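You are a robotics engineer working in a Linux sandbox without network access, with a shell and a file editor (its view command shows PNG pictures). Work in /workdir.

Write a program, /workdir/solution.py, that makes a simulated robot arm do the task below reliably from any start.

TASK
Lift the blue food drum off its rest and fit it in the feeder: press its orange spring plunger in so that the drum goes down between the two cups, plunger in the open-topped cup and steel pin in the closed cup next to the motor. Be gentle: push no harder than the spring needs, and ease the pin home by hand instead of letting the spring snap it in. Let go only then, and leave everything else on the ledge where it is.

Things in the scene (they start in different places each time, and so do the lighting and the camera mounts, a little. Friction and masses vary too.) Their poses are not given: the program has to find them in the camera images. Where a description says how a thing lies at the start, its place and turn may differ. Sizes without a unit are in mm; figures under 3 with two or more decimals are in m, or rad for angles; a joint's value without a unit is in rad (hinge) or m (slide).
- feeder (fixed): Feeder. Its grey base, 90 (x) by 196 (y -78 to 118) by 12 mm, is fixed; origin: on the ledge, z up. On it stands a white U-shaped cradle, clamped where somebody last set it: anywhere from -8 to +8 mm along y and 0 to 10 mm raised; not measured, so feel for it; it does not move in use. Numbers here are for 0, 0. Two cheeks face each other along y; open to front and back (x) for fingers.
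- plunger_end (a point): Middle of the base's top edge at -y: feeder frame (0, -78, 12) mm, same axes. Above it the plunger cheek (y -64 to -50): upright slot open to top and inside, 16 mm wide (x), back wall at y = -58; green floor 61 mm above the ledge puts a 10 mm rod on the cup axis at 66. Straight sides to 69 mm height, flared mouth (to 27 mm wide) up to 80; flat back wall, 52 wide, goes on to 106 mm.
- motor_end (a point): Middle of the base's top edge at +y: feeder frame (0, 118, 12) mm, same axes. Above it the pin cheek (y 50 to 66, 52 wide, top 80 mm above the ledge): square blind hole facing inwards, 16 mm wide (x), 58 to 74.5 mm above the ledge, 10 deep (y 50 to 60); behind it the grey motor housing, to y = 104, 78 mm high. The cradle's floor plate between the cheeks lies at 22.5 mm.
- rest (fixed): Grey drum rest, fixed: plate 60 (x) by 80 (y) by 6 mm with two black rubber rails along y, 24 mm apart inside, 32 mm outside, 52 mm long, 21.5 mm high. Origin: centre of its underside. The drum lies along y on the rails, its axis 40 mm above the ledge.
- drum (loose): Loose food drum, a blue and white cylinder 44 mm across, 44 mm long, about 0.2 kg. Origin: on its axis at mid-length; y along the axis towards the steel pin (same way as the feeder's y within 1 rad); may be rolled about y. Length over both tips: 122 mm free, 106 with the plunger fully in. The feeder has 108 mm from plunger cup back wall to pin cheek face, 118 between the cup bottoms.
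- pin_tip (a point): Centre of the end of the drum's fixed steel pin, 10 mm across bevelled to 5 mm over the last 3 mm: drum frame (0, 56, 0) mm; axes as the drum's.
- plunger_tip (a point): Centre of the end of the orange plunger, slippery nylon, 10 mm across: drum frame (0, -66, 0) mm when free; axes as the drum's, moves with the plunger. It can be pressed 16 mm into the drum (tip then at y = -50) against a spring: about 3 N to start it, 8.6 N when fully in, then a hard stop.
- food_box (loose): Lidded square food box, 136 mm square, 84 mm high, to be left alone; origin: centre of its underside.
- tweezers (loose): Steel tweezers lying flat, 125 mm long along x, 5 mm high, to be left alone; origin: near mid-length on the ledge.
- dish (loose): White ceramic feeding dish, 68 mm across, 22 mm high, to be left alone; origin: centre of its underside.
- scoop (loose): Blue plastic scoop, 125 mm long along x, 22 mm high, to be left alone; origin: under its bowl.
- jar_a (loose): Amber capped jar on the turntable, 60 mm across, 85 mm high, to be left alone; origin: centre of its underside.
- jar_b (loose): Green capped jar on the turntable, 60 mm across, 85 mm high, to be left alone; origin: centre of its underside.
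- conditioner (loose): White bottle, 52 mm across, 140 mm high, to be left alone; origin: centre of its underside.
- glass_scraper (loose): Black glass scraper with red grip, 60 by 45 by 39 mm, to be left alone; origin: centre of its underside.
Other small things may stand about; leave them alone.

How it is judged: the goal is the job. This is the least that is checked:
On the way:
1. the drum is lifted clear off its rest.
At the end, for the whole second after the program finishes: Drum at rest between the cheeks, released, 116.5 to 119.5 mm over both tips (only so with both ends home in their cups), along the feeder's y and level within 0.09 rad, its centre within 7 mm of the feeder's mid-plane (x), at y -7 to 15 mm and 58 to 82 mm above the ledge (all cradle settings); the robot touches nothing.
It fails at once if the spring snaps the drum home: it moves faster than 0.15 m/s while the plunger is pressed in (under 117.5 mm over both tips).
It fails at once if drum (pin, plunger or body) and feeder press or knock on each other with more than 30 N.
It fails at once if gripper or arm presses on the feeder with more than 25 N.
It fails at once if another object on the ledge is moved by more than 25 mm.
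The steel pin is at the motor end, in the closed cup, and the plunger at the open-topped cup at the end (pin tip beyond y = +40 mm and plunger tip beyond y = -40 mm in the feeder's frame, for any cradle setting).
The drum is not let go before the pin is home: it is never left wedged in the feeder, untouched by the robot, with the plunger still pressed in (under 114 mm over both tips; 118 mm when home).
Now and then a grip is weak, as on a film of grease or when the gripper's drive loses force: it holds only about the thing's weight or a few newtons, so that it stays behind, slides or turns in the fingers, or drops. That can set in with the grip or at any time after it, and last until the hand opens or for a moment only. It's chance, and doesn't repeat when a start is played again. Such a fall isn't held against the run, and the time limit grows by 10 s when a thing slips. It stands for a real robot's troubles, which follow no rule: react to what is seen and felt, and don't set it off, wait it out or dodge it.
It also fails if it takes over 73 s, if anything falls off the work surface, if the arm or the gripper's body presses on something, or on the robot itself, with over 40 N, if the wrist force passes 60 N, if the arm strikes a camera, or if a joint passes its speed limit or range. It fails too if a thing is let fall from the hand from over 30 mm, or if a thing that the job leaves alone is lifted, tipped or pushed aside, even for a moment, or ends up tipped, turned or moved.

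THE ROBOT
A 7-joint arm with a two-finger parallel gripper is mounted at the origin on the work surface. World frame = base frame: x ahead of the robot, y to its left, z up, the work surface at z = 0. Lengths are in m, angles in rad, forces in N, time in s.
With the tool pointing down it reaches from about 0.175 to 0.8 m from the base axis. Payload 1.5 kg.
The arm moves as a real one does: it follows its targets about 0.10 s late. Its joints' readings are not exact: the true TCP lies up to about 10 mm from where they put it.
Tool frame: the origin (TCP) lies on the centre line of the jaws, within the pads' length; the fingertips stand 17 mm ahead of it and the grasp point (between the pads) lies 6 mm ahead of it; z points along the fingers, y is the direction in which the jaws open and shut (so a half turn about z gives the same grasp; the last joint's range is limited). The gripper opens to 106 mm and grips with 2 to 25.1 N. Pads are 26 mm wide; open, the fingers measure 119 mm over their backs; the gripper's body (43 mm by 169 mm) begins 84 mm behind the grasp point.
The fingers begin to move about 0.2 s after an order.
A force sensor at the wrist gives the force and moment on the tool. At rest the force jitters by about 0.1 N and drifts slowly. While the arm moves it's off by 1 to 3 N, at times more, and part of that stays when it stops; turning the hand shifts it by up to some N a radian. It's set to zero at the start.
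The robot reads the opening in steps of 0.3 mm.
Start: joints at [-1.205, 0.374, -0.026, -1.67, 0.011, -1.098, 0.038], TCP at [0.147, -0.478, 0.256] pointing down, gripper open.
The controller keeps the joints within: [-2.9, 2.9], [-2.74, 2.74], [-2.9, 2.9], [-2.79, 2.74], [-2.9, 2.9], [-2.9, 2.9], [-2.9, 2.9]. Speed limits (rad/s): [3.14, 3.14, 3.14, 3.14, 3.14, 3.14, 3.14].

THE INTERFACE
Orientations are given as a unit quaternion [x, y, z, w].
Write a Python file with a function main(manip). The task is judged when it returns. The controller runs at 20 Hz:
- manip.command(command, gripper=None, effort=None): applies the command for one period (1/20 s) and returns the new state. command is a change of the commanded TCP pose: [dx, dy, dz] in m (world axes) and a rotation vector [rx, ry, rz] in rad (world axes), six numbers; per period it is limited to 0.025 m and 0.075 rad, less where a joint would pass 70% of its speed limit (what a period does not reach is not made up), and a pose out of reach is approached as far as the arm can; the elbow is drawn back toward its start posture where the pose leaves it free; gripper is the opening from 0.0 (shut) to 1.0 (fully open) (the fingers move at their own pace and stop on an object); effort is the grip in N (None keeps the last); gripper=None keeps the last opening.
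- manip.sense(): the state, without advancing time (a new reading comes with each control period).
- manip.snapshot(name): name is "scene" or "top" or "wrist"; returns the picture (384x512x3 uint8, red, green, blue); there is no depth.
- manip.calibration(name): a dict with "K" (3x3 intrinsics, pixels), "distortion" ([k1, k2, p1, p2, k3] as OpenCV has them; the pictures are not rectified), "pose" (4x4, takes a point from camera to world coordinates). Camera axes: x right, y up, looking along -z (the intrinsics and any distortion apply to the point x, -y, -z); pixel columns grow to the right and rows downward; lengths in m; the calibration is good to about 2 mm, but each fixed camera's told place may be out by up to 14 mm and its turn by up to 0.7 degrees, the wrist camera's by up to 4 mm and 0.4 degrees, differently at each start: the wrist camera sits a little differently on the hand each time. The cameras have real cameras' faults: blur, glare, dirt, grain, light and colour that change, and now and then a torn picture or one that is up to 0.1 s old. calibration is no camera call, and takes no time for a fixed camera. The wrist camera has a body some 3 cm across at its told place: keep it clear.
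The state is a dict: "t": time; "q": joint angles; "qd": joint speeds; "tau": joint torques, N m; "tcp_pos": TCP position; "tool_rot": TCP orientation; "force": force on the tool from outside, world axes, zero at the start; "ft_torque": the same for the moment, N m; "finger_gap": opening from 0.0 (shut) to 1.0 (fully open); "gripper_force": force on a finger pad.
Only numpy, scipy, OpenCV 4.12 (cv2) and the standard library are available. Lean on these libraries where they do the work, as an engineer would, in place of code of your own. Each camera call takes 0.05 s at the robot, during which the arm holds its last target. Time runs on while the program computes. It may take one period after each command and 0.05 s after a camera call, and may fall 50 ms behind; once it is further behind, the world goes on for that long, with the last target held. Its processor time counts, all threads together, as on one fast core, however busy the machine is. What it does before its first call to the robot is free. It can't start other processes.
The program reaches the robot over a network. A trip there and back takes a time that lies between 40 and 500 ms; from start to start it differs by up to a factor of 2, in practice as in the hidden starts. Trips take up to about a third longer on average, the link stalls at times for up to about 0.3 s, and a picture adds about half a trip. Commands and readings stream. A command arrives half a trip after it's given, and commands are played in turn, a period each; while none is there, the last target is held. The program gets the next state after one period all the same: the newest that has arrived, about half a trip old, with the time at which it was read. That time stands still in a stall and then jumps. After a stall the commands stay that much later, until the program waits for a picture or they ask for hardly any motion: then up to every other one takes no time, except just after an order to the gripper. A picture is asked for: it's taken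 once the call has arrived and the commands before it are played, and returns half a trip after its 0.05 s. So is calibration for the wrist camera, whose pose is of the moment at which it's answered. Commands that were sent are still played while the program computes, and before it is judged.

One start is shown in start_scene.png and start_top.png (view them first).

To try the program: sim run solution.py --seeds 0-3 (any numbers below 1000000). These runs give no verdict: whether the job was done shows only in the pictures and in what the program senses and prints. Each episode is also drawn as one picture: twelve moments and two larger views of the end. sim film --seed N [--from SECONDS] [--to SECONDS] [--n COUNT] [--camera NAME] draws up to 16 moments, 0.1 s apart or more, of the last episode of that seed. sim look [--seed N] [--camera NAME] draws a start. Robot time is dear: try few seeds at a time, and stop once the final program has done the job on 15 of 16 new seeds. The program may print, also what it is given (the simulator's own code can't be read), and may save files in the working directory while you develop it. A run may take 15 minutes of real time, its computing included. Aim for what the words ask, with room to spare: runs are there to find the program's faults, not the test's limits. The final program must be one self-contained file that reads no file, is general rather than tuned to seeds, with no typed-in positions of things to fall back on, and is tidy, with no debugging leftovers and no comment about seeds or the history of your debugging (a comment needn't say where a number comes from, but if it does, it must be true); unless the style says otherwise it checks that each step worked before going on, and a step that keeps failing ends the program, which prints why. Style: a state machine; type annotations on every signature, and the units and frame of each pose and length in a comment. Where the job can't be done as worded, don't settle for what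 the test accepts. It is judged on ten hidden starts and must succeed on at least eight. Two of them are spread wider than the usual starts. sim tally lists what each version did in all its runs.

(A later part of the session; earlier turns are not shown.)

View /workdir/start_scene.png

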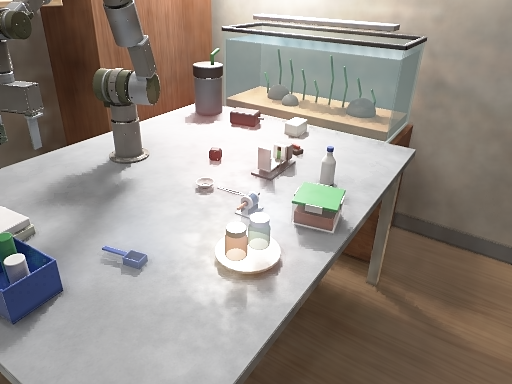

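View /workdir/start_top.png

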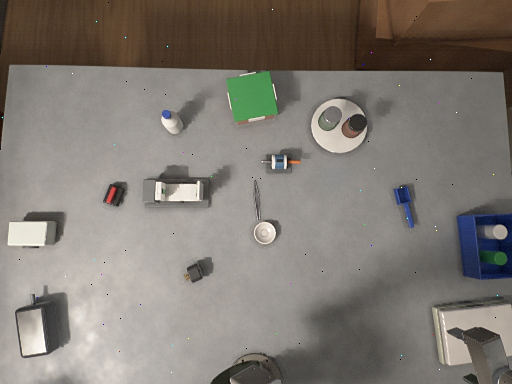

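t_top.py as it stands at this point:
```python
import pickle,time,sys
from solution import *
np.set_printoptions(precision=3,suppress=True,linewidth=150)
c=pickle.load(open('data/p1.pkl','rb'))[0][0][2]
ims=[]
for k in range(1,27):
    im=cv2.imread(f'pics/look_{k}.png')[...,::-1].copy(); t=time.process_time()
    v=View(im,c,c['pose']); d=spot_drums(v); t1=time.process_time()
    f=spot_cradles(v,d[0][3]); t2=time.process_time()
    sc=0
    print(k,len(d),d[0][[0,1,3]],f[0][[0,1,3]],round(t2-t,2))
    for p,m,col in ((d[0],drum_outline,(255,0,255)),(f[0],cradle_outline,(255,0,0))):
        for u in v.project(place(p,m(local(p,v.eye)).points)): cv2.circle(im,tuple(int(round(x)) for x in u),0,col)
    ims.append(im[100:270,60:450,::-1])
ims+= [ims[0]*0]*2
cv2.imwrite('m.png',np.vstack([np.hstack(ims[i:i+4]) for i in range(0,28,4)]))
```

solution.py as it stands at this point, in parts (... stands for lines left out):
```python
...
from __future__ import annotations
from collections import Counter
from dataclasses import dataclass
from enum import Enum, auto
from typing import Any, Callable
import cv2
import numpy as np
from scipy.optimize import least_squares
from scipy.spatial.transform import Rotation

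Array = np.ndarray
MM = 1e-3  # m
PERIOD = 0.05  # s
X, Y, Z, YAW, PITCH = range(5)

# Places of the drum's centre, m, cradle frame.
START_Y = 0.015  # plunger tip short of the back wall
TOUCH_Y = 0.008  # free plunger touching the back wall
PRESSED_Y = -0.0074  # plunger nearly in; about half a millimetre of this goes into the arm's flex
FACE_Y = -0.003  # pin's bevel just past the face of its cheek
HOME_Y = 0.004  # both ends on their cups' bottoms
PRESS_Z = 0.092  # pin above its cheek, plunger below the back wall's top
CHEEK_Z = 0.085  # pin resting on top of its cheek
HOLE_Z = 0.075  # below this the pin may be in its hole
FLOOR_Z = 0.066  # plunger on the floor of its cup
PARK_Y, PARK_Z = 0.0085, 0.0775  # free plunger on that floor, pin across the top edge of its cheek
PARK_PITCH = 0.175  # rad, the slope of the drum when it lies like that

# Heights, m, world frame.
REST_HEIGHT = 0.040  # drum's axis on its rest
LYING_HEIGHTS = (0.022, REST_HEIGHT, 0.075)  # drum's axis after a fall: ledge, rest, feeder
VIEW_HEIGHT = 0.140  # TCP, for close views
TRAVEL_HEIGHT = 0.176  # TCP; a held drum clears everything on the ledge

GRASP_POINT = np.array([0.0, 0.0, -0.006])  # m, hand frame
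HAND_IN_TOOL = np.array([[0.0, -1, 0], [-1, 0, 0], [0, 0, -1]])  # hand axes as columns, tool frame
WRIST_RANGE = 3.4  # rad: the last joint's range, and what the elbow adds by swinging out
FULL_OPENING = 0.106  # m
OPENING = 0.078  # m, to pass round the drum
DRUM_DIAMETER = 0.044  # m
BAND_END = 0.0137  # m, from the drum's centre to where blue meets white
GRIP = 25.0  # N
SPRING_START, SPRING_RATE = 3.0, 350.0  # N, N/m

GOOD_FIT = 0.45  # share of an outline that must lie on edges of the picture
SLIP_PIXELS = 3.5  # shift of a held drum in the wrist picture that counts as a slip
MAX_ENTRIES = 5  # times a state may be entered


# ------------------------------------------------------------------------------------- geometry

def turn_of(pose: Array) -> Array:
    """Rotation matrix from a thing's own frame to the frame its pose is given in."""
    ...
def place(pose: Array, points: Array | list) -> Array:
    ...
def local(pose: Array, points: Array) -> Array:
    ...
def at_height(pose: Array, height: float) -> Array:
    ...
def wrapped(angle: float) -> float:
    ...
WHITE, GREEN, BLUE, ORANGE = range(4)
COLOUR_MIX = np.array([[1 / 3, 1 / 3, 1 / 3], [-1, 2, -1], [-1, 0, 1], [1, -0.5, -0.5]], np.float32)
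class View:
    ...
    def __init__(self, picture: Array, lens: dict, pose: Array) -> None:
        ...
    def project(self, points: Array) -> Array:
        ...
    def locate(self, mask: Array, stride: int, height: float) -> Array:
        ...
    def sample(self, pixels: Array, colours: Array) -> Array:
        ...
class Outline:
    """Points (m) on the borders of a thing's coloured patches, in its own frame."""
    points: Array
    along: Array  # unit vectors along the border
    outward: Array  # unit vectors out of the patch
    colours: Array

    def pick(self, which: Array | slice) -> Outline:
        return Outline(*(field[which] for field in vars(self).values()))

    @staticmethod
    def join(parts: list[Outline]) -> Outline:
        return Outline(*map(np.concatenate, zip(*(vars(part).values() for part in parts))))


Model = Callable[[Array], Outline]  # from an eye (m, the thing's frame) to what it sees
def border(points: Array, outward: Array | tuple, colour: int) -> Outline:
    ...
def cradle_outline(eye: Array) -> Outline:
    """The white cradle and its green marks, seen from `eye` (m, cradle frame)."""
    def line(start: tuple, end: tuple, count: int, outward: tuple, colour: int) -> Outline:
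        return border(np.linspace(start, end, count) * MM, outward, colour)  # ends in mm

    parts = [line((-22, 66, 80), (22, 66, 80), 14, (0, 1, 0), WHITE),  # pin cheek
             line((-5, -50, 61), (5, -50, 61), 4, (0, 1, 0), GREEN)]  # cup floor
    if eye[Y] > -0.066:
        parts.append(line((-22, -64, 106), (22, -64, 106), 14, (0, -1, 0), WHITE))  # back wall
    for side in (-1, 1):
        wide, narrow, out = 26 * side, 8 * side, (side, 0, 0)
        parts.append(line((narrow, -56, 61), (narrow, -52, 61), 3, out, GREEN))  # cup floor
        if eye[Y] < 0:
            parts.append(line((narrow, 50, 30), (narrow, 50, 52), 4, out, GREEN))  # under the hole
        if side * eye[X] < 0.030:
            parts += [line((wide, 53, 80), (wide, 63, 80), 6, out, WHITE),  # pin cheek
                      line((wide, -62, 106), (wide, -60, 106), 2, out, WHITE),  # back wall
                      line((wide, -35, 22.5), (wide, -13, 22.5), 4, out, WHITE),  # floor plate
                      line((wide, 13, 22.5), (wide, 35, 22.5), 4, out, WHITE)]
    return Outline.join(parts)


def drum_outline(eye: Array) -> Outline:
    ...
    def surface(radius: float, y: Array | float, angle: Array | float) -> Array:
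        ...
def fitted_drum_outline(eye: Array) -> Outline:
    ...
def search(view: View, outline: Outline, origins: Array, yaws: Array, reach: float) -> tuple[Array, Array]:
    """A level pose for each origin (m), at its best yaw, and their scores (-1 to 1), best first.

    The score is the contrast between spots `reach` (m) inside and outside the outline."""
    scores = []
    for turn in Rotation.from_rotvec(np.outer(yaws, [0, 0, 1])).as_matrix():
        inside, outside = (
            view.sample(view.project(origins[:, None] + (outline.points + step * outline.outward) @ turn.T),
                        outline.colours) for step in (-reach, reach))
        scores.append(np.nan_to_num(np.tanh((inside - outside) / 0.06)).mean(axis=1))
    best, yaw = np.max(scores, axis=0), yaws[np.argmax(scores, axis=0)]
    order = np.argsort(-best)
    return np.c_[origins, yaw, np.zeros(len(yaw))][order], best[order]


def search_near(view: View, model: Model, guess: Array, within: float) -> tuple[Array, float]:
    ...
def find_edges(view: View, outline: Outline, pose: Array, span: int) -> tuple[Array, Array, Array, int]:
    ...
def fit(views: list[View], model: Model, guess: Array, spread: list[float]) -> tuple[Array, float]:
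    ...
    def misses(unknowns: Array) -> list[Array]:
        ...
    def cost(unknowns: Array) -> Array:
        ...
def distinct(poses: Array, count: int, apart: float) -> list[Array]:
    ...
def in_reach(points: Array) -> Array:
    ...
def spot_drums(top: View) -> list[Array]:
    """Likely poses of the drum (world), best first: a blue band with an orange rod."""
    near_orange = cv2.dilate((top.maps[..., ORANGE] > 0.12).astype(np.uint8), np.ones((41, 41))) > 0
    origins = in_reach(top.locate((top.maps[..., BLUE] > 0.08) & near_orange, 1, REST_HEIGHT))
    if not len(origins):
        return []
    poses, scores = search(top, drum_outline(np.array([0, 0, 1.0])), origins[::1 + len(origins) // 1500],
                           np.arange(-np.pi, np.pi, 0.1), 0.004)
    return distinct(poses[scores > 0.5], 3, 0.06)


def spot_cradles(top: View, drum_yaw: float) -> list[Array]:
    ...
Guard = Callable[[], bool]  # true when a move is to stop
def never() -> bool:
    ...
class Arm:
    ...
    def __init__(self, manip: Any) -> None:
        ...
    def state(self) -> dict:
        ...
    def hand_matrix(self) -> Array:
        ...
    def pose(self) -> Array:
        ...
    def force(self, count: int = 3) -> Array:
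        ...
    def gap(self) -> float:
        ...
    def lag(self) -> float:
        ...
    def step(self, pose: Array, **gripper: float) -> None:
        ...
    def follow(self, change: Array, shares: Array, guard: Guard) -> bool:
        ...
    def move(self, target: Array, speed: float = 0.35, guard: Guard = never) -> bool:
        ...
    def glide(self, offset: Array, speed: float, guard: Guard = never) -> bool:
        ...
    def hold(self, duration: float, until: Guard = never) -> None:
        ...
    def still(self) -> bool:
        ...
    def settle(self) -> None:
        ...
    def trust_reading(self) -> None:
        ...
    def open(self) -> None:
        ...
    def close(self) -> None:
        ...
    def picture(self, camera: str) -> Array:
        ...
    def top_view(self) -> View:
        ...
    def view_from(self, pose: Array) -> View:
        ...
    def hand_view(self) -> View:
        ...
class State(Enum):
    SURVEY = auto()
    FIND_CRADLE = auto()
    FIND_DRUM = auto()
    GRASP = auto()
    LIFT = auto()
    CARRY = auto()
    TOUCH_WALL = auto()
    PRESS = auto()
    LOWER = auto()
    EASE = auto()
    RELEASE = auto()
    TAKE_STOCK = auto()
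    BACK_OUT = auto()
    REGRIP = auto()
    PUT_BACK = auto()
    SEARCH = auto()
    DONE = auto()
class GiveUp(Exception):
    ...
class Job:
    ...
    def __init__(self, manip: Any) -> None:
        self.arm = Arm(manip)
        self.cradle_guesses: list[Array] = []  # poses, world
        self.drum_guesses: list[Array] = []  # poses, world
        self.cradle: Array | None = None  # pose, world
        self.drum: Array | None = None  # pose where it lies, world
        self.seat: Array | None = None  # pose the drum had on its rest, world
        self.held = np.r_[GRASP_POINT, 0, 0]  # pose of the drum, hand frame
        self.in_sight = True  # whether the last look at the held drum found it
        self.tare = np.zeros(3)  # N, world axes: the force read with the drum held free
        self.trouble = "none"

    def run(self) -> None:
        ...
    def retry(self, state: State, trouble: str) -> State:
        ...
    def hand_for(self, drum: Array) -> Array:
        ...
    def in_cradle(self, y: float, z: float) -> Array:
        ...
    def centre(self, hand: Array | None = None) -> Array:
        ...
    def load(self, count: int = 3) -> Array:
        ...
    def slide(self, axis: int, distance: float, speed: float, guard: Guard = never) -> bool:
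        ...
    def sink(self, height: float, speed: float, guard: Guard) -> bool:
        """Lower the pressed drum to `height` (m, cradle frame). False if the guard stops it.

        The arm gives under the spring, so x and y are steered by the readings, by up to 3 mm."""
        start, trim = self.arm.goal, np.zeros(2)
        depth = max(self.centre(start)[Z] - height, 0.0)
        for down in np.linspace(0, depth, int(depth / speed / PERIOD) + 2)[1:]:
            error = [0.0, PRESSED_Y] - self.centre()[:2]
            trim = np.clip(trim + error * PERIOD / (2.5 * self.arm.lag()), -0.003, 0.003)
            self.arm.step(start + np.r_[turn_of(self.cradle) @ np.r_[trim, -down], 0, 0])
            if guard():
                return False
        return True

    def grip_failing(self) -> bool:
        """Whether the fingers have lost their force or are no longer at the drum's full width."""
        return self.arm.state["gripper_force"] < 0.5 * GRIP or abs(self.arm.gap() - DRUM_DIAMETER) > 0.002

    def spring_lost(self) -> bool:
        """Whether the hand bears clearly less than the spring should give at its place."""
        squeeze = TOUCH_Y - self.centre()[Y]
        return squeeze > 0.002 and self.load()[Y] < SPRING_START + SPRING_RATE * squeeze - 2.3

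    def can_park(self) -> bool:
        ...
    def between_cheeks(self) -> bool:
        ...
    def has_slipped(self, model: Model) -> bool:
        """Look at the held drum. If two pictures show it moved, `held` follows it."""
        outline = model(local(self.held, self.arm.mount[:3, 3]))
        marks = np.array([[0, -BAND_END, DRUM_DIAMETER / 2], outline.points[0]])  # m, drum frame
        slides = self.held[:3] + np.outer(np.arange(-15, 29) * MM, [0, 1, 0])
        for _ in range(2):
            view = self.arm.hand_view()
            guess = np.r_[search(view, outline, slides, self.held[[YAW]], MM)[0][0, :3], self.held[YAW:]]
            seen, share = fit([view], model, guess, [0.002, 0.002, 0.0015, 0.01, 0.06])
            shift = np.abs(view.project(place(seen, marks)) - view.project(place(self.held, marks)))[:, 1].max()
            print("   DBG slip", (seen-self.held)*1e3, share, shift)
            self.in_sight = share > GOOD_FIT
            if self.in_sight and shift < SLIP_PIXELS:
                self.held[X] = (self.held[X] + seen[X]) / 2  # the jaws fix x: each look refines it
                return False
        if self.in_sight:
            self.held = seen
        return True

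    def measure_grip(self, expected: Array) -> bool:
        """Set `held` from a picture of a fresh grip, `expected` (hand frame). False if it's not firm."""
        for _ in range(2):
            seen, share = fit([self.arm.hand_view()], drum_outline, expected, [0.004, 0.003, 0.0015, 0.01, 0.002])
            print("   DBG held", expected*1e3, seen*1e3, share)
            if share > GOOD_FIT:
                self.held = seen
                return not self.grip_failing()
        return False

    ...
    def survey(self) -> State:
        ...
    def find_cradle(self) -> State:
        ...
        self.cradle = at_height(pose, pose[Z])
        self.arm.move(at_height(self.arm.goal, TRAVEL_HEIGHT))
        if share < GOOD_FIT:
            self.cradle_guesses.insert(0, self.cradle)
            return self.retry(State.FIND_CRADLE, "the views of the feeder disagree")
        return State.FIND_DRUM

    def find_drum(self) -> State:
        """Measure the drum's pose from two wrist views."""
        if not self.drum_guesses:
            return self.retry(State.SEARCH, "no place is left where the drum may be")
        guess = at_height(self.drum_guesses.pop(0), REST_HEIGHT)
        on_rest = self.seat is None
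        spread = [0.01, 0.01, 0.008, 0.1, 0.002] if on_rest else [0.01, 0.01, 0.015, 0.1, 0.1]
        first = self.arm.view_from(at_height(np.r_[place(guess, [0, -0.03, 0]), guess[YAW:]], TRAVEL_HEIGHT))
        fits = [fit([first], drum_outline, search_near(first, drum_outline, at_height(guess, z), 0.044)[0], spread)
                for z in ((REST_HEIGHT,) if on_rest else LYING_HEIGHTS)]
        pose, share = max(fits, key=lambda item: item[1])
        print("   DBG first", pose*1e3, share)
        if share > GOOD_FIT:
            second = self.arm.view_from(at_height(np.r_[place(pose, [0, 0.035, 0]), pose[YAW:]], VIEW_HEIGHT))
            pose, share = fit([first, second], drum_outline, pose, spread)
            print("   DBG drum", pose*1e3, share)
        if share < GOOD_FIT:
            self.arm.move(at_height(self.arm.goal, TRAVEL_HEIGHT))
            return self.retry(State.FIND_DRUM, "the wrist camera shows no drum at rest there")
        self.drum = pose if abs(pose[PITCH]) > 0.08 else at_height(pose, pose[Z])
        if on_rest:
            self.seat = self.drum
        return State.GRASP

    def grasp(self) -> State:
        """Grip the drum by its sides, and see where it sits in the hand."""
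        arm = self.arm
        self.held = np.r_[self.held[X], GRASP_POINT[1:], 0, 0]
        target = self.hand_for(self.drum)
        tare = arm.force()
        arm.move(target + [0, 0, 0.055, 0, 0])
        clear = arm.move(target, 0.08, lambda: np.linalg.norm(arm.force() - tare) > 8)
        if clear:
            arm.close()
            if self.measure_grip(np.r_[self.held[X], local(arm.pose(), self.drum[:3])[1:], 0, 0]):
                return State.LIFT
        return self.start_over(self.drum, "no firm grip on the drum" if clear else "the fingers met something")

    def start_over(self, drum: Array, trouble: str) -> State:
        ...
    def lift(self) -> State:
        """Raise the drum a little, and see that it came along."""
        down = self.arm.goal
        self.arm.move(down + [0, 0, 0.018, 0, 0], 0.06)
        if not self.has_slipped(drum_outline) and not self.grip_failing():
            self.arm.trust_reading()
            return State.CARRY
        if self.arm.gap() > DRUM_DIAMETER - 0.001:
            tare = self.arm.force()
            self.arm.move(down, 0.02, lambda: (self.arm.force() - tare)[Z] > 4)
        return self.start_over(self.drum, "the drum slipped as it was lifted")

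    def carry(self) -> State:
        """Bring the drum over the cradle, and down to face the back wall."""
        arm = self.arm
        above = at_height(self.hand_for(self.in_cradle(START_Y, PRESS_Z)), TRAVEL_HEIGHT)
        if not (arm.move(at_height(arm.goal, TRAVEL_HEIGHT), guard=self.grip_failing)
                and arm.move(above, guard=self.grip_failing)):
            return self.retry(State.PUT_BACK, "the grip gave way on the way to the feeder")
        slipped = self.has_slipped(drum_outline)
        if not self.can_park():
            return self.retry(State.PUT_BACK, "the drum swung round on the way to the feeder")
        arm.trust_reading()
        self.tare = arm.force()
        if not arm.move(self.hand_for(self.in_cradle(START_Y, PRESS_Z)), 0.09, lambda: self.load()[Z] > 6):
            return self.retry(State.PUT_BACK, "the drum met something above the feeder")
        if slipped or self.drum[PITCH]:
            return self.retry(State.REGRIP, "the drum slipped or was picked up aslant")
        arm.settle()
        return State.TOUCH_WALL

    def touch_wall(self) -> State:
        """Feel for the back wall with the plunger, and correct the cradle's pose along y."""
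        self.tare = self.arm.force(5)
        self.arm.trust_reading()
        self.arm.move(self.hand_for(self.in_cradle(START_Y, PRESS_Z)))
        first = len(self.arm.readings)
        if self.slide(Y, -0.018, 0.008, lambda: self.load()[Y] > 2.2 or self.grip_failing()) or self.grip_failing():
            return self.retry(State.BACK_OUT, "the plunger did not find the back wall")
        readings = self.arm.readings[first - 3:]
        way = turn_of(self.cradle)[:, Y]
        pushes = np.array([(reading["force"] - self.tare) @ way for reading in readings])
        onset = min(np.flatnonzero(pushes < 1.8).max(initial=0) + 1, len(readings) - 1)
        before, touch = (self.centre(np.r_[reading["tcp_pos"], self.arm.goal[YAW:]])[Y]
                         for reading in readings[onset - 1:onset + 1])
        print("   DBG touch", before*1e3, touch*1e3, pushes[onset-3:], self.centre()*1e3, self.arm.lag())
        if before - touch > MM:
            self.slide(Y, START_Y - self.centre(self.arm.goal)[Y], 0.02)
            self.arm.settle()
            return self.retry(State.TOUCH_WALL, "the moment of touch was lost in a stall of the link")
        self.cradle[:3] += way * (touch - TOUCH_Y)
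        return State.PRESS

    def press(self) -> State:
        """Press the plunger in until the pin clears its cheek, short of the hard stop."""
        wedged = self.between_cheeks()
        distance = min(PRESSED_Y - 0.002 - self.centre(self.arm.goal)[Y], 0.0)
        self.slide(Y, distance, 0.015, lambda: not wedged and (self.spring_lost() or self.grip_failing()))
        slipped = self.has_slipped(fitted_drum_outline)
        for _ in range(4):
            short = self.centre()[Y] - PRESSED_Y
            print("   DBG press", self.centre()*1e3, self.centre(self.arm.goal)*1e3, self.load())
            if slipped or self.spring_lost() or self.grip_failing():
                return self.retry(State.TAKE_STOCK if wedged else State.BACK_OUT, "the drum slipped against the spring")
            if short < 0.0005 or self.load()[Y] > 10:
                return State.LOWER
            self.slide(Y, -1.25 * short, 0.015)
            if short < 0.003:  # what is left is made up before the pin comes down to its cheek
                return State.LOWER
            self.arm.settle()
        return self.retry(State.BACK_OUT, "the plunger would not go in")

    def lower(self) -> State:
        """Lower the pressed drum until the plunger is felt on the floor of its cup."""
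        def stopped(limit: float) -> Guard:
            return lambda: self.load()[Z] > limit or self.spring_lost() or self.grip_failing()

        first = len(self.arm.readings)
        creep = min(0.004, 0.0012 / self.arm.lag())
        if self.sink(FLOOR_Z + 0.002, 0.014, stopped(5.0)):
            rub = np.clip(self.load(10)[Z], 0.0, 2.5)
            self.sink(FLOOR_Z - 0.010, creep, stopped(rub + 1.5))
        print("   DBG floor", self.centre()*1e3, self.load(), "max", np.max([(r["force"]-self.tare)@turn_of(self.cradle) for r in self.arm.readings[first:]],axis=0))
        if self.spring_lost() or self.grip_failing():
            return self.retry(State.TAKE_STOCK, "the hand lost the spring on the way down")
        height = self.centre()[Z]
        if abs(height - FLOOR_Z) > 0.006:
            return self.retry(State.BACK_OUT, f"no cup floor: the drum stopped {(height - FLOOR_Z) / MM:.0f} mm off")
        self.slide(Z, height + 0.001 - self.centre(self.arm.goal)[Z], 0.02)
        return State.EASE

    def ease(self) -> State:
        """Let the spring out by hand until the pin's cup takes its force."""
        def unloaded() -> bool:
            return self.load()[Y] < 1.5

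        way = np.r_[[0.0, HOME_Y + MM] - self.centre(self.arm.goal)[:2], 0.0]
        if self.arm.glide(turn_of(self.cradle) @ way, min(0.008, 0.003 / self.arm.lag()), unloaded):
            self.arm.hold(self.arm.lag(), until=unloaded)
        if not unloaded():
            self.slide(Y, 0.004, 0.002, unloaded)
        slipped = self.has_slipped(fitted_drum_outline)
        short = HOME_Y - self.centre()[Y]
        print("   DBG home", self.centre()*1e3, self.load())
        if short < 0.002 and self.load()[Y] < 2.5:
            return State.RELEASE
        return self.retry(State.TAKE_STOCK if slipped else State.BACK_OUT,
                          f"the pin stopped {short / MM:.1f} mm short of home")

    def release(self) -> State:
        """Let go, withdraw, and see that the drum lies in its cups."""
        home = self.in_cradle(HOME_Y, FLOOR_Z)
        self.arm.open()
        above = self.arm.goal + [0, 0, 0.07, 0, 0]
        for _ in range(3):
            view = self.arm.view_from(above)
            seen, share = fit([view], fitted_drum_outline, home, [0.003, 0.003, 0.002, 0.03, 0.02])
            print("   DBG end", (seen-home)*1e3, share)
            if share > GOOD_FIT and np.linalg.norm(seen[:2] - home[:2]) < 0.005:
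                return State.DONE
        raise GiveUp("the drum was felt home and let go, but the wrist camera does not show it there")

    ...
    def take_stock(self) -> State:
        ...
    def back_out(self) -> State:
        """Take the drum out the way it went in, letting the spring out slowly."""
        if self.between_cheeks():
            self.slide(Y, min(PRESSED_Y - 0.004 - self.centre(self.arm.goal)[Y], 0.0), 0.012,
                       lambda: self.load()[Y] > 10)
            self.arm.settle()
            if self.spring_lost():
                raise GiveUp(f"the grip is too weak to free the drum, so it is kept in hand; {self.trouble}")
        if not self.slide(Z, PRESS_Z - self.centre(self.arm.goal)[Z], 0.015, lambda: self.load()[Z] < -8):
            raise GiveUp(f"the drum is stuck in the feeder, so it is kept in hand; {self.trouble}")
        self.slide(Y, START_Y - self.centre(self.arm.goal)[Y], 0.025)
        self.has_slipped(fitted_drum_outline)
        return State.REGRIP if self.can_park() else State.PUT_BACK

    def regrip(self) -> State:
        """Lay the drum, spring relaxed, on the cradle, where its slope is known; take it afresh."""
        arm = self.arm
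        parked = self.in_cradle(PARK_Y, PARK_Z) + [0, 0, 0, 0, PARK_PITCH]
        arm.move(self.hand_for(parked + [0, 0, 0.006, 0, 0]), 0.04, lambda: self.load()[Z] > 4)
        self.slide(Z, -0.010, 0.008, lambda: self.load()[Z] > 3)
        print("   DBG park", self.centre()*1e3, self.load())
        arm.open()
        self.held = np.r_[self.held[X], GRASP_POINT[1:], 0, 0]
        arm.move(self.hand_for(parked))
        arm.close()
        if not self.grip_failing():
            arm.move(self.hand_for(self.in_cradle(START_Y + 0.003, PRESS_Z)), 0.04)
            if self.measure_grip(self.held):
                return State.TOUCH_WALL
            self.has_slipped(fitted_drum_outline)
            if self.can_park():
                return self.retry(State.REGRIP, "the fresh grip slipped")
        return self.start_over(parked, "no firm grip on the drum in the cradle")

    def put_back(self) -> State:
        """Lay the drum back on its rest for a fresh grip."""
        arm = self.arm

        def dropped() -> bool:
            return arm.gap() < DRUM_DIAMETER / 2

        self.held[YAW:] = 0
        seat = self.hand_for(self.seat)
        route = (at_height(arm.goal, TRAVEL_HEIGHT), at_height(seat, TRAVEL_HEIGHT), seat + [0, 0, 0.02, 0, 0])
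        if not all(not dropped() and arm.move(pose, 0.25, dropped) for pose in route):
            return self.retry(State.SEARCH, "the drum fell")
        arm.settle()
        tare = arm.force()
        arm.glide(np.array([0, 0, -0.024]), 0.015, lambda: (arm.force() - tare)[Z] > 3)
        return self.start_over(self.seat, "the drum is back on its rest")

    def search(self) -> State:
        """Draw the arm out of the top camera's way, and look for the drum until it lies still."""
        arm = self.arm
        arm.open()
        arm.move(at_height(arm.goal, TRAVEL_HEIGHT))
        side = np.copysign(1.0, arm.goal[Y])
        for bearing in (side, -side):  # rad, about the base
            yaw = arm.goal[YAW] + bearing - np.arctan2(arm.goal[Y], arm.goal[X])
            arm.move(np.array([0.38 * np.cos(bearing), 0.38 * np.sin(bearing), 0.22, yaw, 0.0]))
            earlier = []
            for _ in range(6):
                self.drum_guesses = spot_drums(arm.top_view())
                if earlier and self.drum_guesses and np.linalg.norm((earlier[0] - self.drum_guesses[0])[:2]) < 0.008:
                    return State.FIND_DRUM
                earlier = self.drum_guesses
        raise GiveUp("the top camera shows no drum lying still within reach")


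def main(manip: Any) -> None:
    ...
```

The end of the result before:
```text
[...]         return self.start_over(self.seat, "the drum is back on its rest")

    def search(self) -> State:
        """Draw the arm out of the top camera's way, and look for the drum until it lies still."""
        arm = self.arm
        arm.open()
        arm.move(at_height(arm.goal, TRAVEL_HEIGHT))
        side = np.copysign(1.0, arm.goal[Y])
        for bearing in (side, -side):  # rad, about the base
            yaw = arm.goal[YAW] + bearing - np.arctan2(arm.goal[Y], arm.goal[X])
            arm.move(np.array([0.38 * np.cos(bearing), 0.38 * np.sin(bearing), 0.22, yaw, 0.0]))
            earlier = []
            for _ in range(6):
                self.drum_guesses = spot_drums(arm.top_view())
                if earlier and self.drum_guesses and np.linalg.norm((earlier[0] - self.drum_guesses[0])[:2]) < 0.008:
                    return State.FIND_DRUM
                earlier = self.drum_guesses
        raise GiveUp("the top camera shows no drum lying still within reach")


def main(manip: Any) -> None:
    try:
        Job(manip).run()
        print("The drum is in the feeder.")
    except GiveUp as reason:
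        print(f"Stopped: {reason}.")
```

```bash
cd /workdir; for s in $(seq 27 50); do sim look --seed $s --camera top >/dev/null; done
cat > t_s.py <<'E'
import pickle,re,sys
src=open('solution.py').read()
import types
for soft in (0.06,0.2):
    m=types.ModuleType('m'); sys.modules['m']=m
    s=src.replace("/ 0.06)).mean",f"/ {soft})).mean").replace("return distinct(poses[scores > 0.5], 3, 0.06)","return distinct(np.c_[poses,scores], 2, 0.06)")
    exec(s,m.__dict__); cv2=m.cv2
    c=pickle.load(open('data/p1.pkl','rb'))[0][0][2]
    print(soft,[[round(float(p[5]),2) for p in m.spot_drums(m.View(cv2.imread(f'pics/look_{k}.png')[...,::-1].copy(),c,c['pose']))] for k in range(1,51)])
E
python3 t_s.py; sed -i 's/range(1,27)/range(27,51)/; s/^ims+=.*//; s/range(0,28,4)/range(0,24,4)/' t_top.py; python3 t_top.py >/dev/null
```

View /workdir/m.png

```text
0.06 [[1.0, 0.38], [1.0, 0.53], [1.0], [1.0, 0.26], [0.99, 0.33], [1.0, 0.54], [1.0, 0.38], [1.0, 0.57], [0.97, 0.54], [1.0, 0.53], [0.96, 0.49], [0.99, 0.51], [1.0, 0.54], [1.0, 0.35], [1.0, 0.7], [0.99, 0.46], [0.99, 0.43], [0.98, 0.44], [1.0, 0.33], [1.0, 0.55], [1.0, 0.32], [1.0, 0.37], [1.0, 0.33], [1.0], [0.99, 0.49], [1.0, 0.29], [1.0, 0.35], [1.0, 0.43], [1.0], [1.0, 0.32], [1.0, 0.54], [1.0, 0.3], [1.0, 0.32], [0.99, 0.35], [1.0, 0.43], [1.0, 0.52], [0.88], [1.0, 0.33], [1.0, 0.32], [0.98, 0.36], [1.0, 0.32], [1.0], [1.0, 0.22], [1.0, 0.46], [1.0, 0.38], [1.0, 0.3], [1.0, 0.33], [0.99, 0.32], [0.99, 0.59], [1.0, 0.35]]
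0.2 [[0.89, 0.2], [0.94, 0.36], [0.92], [0.91, 0.2], [0.85, 0.19], [0.92, 0.33], [0.94, 0.26], [0.94, 0.44], [0.67, 0.35], [0.91, 0.4], [0.65, 0.25], [0.9, 0.38], [0.93, 0.39], [0.9, 0.17], [0.93, 0.55], [0.85, 0.36], [0.75, 0.29], [0.74, 0.32], [0.96, 0.19], [0.95, 0.38], [0.93, 0.21], [0.96, 0.25], [0.91, 0.19], [0.91], [0.88, 0.39], [0.93, 0.18], [0.94, 0.22], [0.95, 0.29], [0.91], [0.92, 0.2], [0.93, 0.42], [0.95, 0.19], [0.95, 0.19], [0.87, 0.23], [0.94, 0.39], [0.89, 0.4], [0.62], [0.91, 0.23], [0.9, 0.19], [0.84, 0.21], [0.89, 0.18], [0.91], [0.95, 0.14], [0.93, 0.32], [0.9, 0.21], [0.91, 0.19], [0.94, 0.19], [0.89, 0.2], [0.88, 0.48], [0.97, 0.23]]
```

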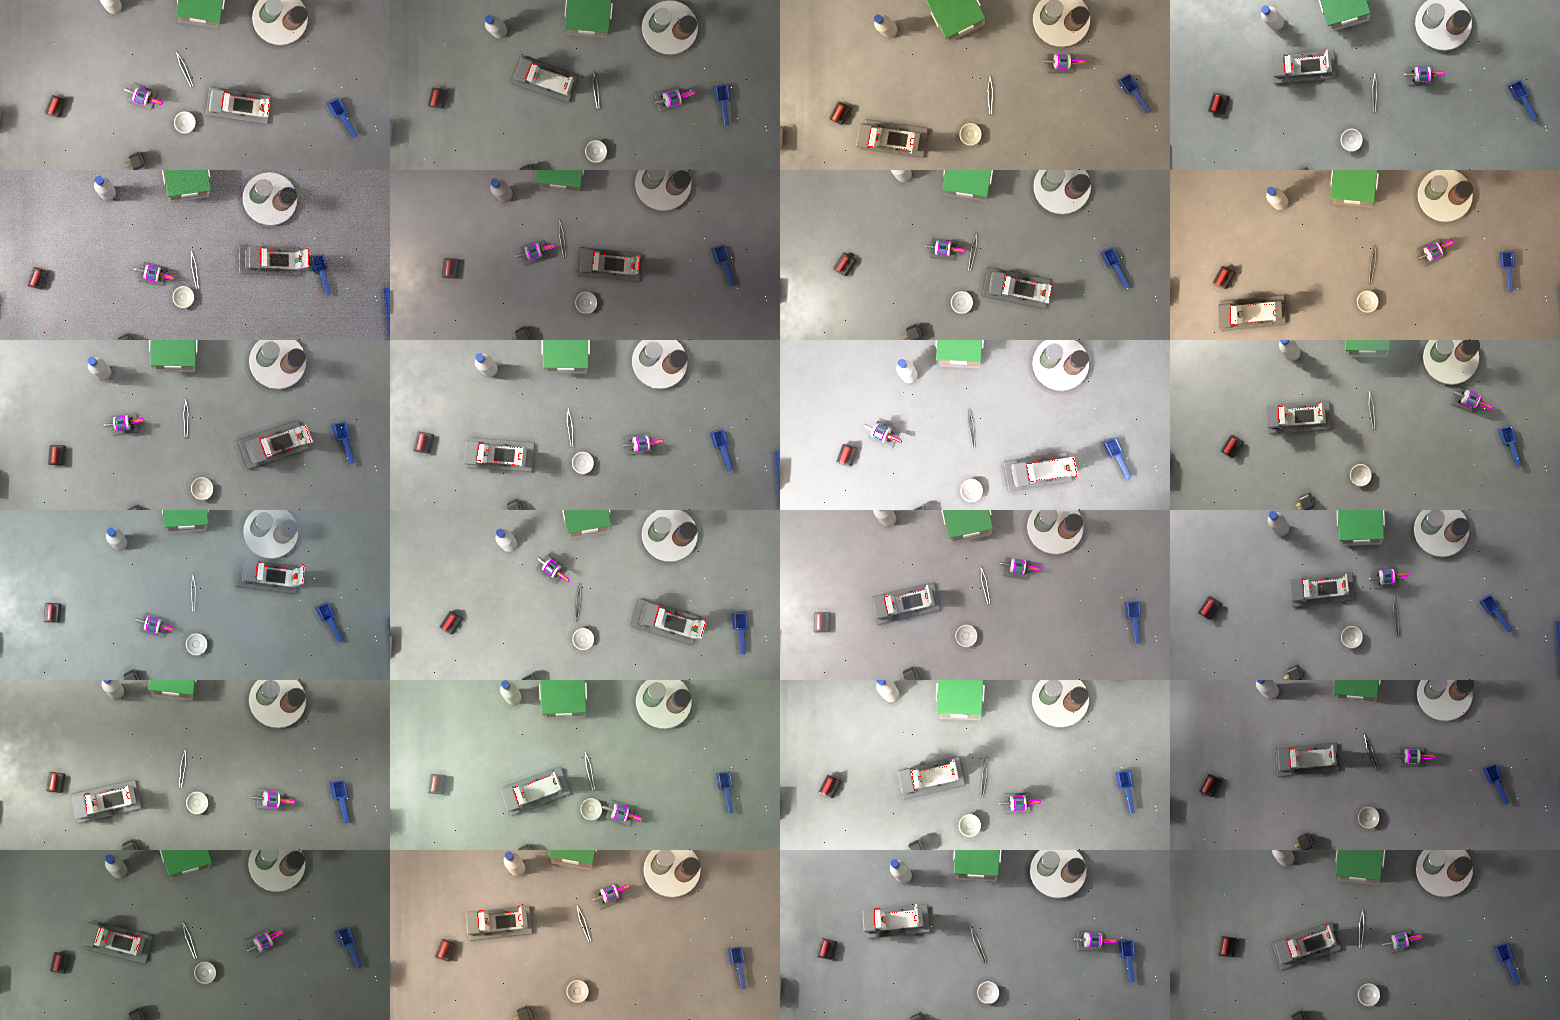

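```bash
cd /workdir; python3 - <<'E'
import re
s=open('solution.py').read()
s=''.join(l for l in s.splitlines(True) if 'DBG' not in l)
def rep(a,b):
    global s
    assert s.count(a)==1,a
    s=s.replace(a,b)
def cut(a,b,new):
    global s
    i=s.index(a); j=s.index(b,i); s=s[:i]+new+s[j:]
rep("poses[scores > 0.5]","poses[scores > 0.6]")
rep("PARK_Y, PARK_Z = 0.0085,","PARK_Y, PARK_Z = 0.009,")
rep("GOOD_FIT = 0.45  # share of an outline that must lie on edges of the picture\n",
    "GOOD_FIT = 0.45  # share of an outline that must lie on edges of the picture\nSURE_FIT = 0.6  # the same for a drum about to be gripped, which might be end for end\n")
cut("    def find_drum(self)","    def grasp(",'''    def find_drum(self) -> State:
        """Measure the drum's pose from two wrist views."""
        def over(drum: Array, y: float, height: float) -> Array:
            """The hand (world) at `height` (m) above the point `y` (m) of the drum's axis."""
            return at_height(np.r_[place(drum, [0, y, 0]), drum[YAW:]], height)

        guess = self.drum_guesses.pop(0)
        on_rest = self.seat is None
        heights = (REST_HEIGHT,) if on_rest else LYING_HEIGHTS
        spread = [0.01, 0.01, 0.008, 0.1, 0.002] if on_rest else [0.01, 0.01, 0.015, 0.1, 0.1]
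        for _ in range(2):
            first = self.arm.view_from(over(guess, -0.03, TRAVEL_HEIGHT))
            rough = [search_near(first, drum_outline, at_height(guess, z), 0.044)[0] for z in heights]
            pose, share = max((fit([first], drum_outline, start, spread) for start in rough),
                              key=lambda item: item[1])
            if share < SURE_FIT:
                continue
            second = self.arm.view_from(over(pose, 0.035, VIEW_HEIGHT))
            pose, share = fit([first, second], drum_outline, pose, spread)
            if share >= SURE_FIT:
                self.drum = pose if abs(pose[PITCH]) > 0.08 else at_height(pose, pose[Z])
                if on_rest:
                    self.seat = self.drum
                return State.GRASP
        self.arm.move(at_height(self.arm.goal, TRAVEL_HEIGHT))
        return self.retry(State.FIND_DRUM if self.drum_guesses else State.SEARCH,
                          "the wrist camera shows no drum lying still there")

''')
cut("        if not (arm.move(at_height(arm.goal, TRAVEL_HEIGHT), guard","        if not self.can_park():",'''        if not (arm.move(at_height(arm.goal, TRAVEL_HEIGHT), guard=self.grip_failing)
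                and arm.move(above, guard=self.dropped)):
            return self.retry(State.PUT_BACK, "the grip gave way on the way to the feeder")
        slipped = self.has_slipped(drum_outline) or self.grip_failing()
''')
rep('''    def spring_lost(self)''','''    def dropped(self) -> bool:
        """Whether the drum has left the fingers."""
        return self.arm.gap() < DRUM_DIAMETER / 2

    def spring_lost(self)''')
rep('''        arm = self.arm

        def dropped() -> bool:
            return arm.gap() < DRUM_DIAMETER / 2

''','''        arm = self.arm
''')
rep("not dropped() and arm.move(pose, 0.25, dropped)","not self.dropped() and arm.move(pose, 0.25, self.dropped)")
rep("""        first = len(self.arm.readings)
        creep = min(0.004, 0.0012 / self.arm.lag())
        if self.sink(FLOOR_Z + 0.002, 0.014, stopped(5.0)):
            rub = np.clip(self.load(10)[Z], 0.0, 2.5)
            self.sink(FLOOR_Z - 0.010, creep""","""        creep = min(0.004, 0.0012 / self.arm.lag())  # m/s: the floor is overrun by 1.2 mm at most
        if self.sink(FLOOR_Z + MM, 0.014, stopped(5.0)):
            rub = np.clip(self.load(10)[Z], 0.0, 2.5)  # N, the plunger's friction on the wall
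            self.sink(FLOOR_Z - 0.013, creep""")
rep("""        if abs(height - FLOOR_Z) > 0.006:
            return self.retry(State.BACK_OUT, f"no cup floor: the drum stopped {(height - FLOOR_Z) / MM:.0f} mm off")
        self.slide(Z, height + 0.001 - self.centre(self.arm.goal)[Z], 0.02)""","""        if not -0.009 < height - FLOOR_Z < 0.005:
            return self.retry(State.BACK_OUT, f"no cup floor felt; stopped at {height / MM:.0f} mm")
        self.slide(Z, height + MM / 2 - self.centre(self.arm.goal)[Z], 0.02)  # take the load off it""")
rep("height = self.centre()[Z]\n","height = self.centre()[Z]  # m, cradle frame\n")
rep("HOME_Y + MM] - self.centre(self.arm.goal)[:2], 0.0]","HOME_Y + MM / 2] - self.centre(self.arm.goal)[:2], 0.0]  # m, cradle axes")
rep("""        if self.slide(Y, -0.018, 0.008, lambda: self.load()[Y] > 2.2 or self.grip_failing()) or self.grip_failing():
""","""        missed = self.slide(Y, -0.018, 0.008, lambda: self.load()[Y] > 2.2 or self.grip_failing())
        if missed or self.grip_failing():
""")
rep("""                return self.retry(State.TAKE_STOCK if wedged else State.BACK_OUT, "the drum slipped against the spring")""",
"""                return self.retry(State.TAKE_STOCK if wedged else State.BACK_OUT,
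                                  "the drum slipped against the spring")""")
rep("""                if earlier and self.drum_guesses and np.linalg.norm((earlier[0] - self.drum_guesses[0])[:2]) < 0.008:
                    return State.FIND_DRUM
                earlier = self.drum_guesses""","""                best = [pose[:2] for pose in self.drum_guesses[:1]]  # m, world
                if earlier and best and np.linalg.norm(earlier[0] - best[0]) < 0.008:
                    return State.FIND_DRUM
                earlier = best""")
rep("""            seen, share = fit([self.arm.hand_view()], drum_outline, expected, [0.004, 0.003, 0.0015, 0.01, 0.002])
""","""            view = self.arm.hand_view()
            seen, share = fit([view], drum_outline, expected, [0.004, 0.003, 0.0015, 0.01, 0.002])
""")
for a,c in [("target = self.hand_for(self.drum)","pose, world"),("down = self.arm.goal","pose, world"),
 ("home = self.in_cradle(HOME_Y, FLOOR_Z)","pose, world"),("above = self.arm.goal + [0, 0, 0.07, 0, 0]","pose, world"),
 ("parked = self.in_cradle(PARK_Y, PARK_Z) + [0, 0, 0, 0, PARK_PITCH]","pose, world"),("seat = self.hand_for(self.seat)","pose of the hand, world"),
 ("PRESS_Z)), TRAVEL_HEIGHT)","pose, world"),("squeeze = TOUCH_Y - self.centre()[Y]","m"),("short = self.centre()[Y] - PRESSED_Y","m"),("short = HOME_Y - self.centre()[Y]","m"),
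 ("self.centre(self.arm.goal)[Y], 0.0)","m"),("guess = self.drum_guesses.pop(0)","pose, world"),("* MM, [0, 1, 0])","m, hand frame"),("start, trim = self.arm.goal, np.zeros(2)","pose, world; m, cradle axes"),
 ("for reading in readings[onset - 1:onset + 1])","m, cradle frame")]:
    rep(a+"\n",a+"  # "+c+"\n")
rep("the drum slipped or was picked up aslant","the drum slipped, or was picked up aslant")
rep('''    def pick(self, which: Array | slice) -> Outline:
''','''    def pick(self, which: Array | slice) -> Outline:
        """The part that a mask or slice selects."""
''')
open('solution.py','w').write(s)
E
python3 -m pyflakes solution.py 2>&1 | head; awk 'length>112' solution.py; wc -l solution.py; sim run solution.py --seeds 200-205 | grep -vE "^ +[0-9.]+ s  (SURVEY|FIND_C|GRASP|LIFT|CARRY|PRESS|LOWER|EASE|TOUCH)|printed"
```

```text
881 solution.py
seed 200: ran (34.07 s, 0.57 s of it while the program computed)
  peaks (forces smoothed over 0.04 s; joint_speed as a share of its limit): {'wrist_N': 9.21, 'joint_speed': 0.38}
      8.4 s  FIND_DRUM
     31.2 s  RELEASE
    The drum is in the feeder.
seed 201: ran (33.19 s, 0.91 s of it while the program computed)
  peaks (forces smoothed over 0.04 s; joint_speed as a share of its limit): {'wrist_N': 8.73, 'joint_speed': 0.33}
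      8.4 s  FIND_DRUM
     30.3 s  RELEASE
    The drum is in the feeder.
seed 202: ran (35.51 s, 1.89 s of it while the program computed)
  peaks (forces smoothed over 0.04 s; joint_speed as a share of its limit): {'wrist_N': 8.96, 'joint_speed': 0.31}
      9.9 s  FIND_DRUM
     32.6 s  RELEASE
    The drum is in the feeder.
seed 203: ran (33.99 s, 1.05 s of it while the program computed)
  peaks (forces smoothed over 0.04 s; joint_speed as a share of its limit): {'wrist_N': 9.43, 'joint_speed': 0.38}
      9.2 s  FIND_DRUM
     31.1 s  RELEASE
    The drum is in the feeder.
seed 204: ran (42.26 s, 0.87 s of it while the program computed)
  peaks (forces smoothed over 0.04 s; joint_speed as a share of its limit): {'wrist_N': 9.56, 'joint_speed': 0.4}
      9.0 s  FIND_DRUM
             the drum slipped against the spring
     24.0 s  BACK_OUT
     25.4 s  REGRIP
     39.4 s  RELEASE
    The drum is in the feeder.
seed 205: ran (33.77 s, 0.79 s of it while the program computed)
  peaks (forces smoothed over 0.04 s; joint_speed as a share of its limit): {'wrist_N': 8.84, 'joint_speed': 0.4}
      9.2 s  FIND_DRUM
     30.8 s  RELEASE
    The drum is in the feeder.
seed 200 drawn, picture: /workdir/pics/film_33_200.png
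seed 201 drawn, picture: /workdir/pics/film_33_201.png
seed 202 drawn, picture: /workdir/pics/film_33_202.png
seed 203 drawn, picture: /workdir/pics/film_33_203.png
seed 204 drawn, picture: /workdir/pics/film_33_204.png
seed 205 drawn, picture: /workdir/pics/film_33_205.png
6 run
```

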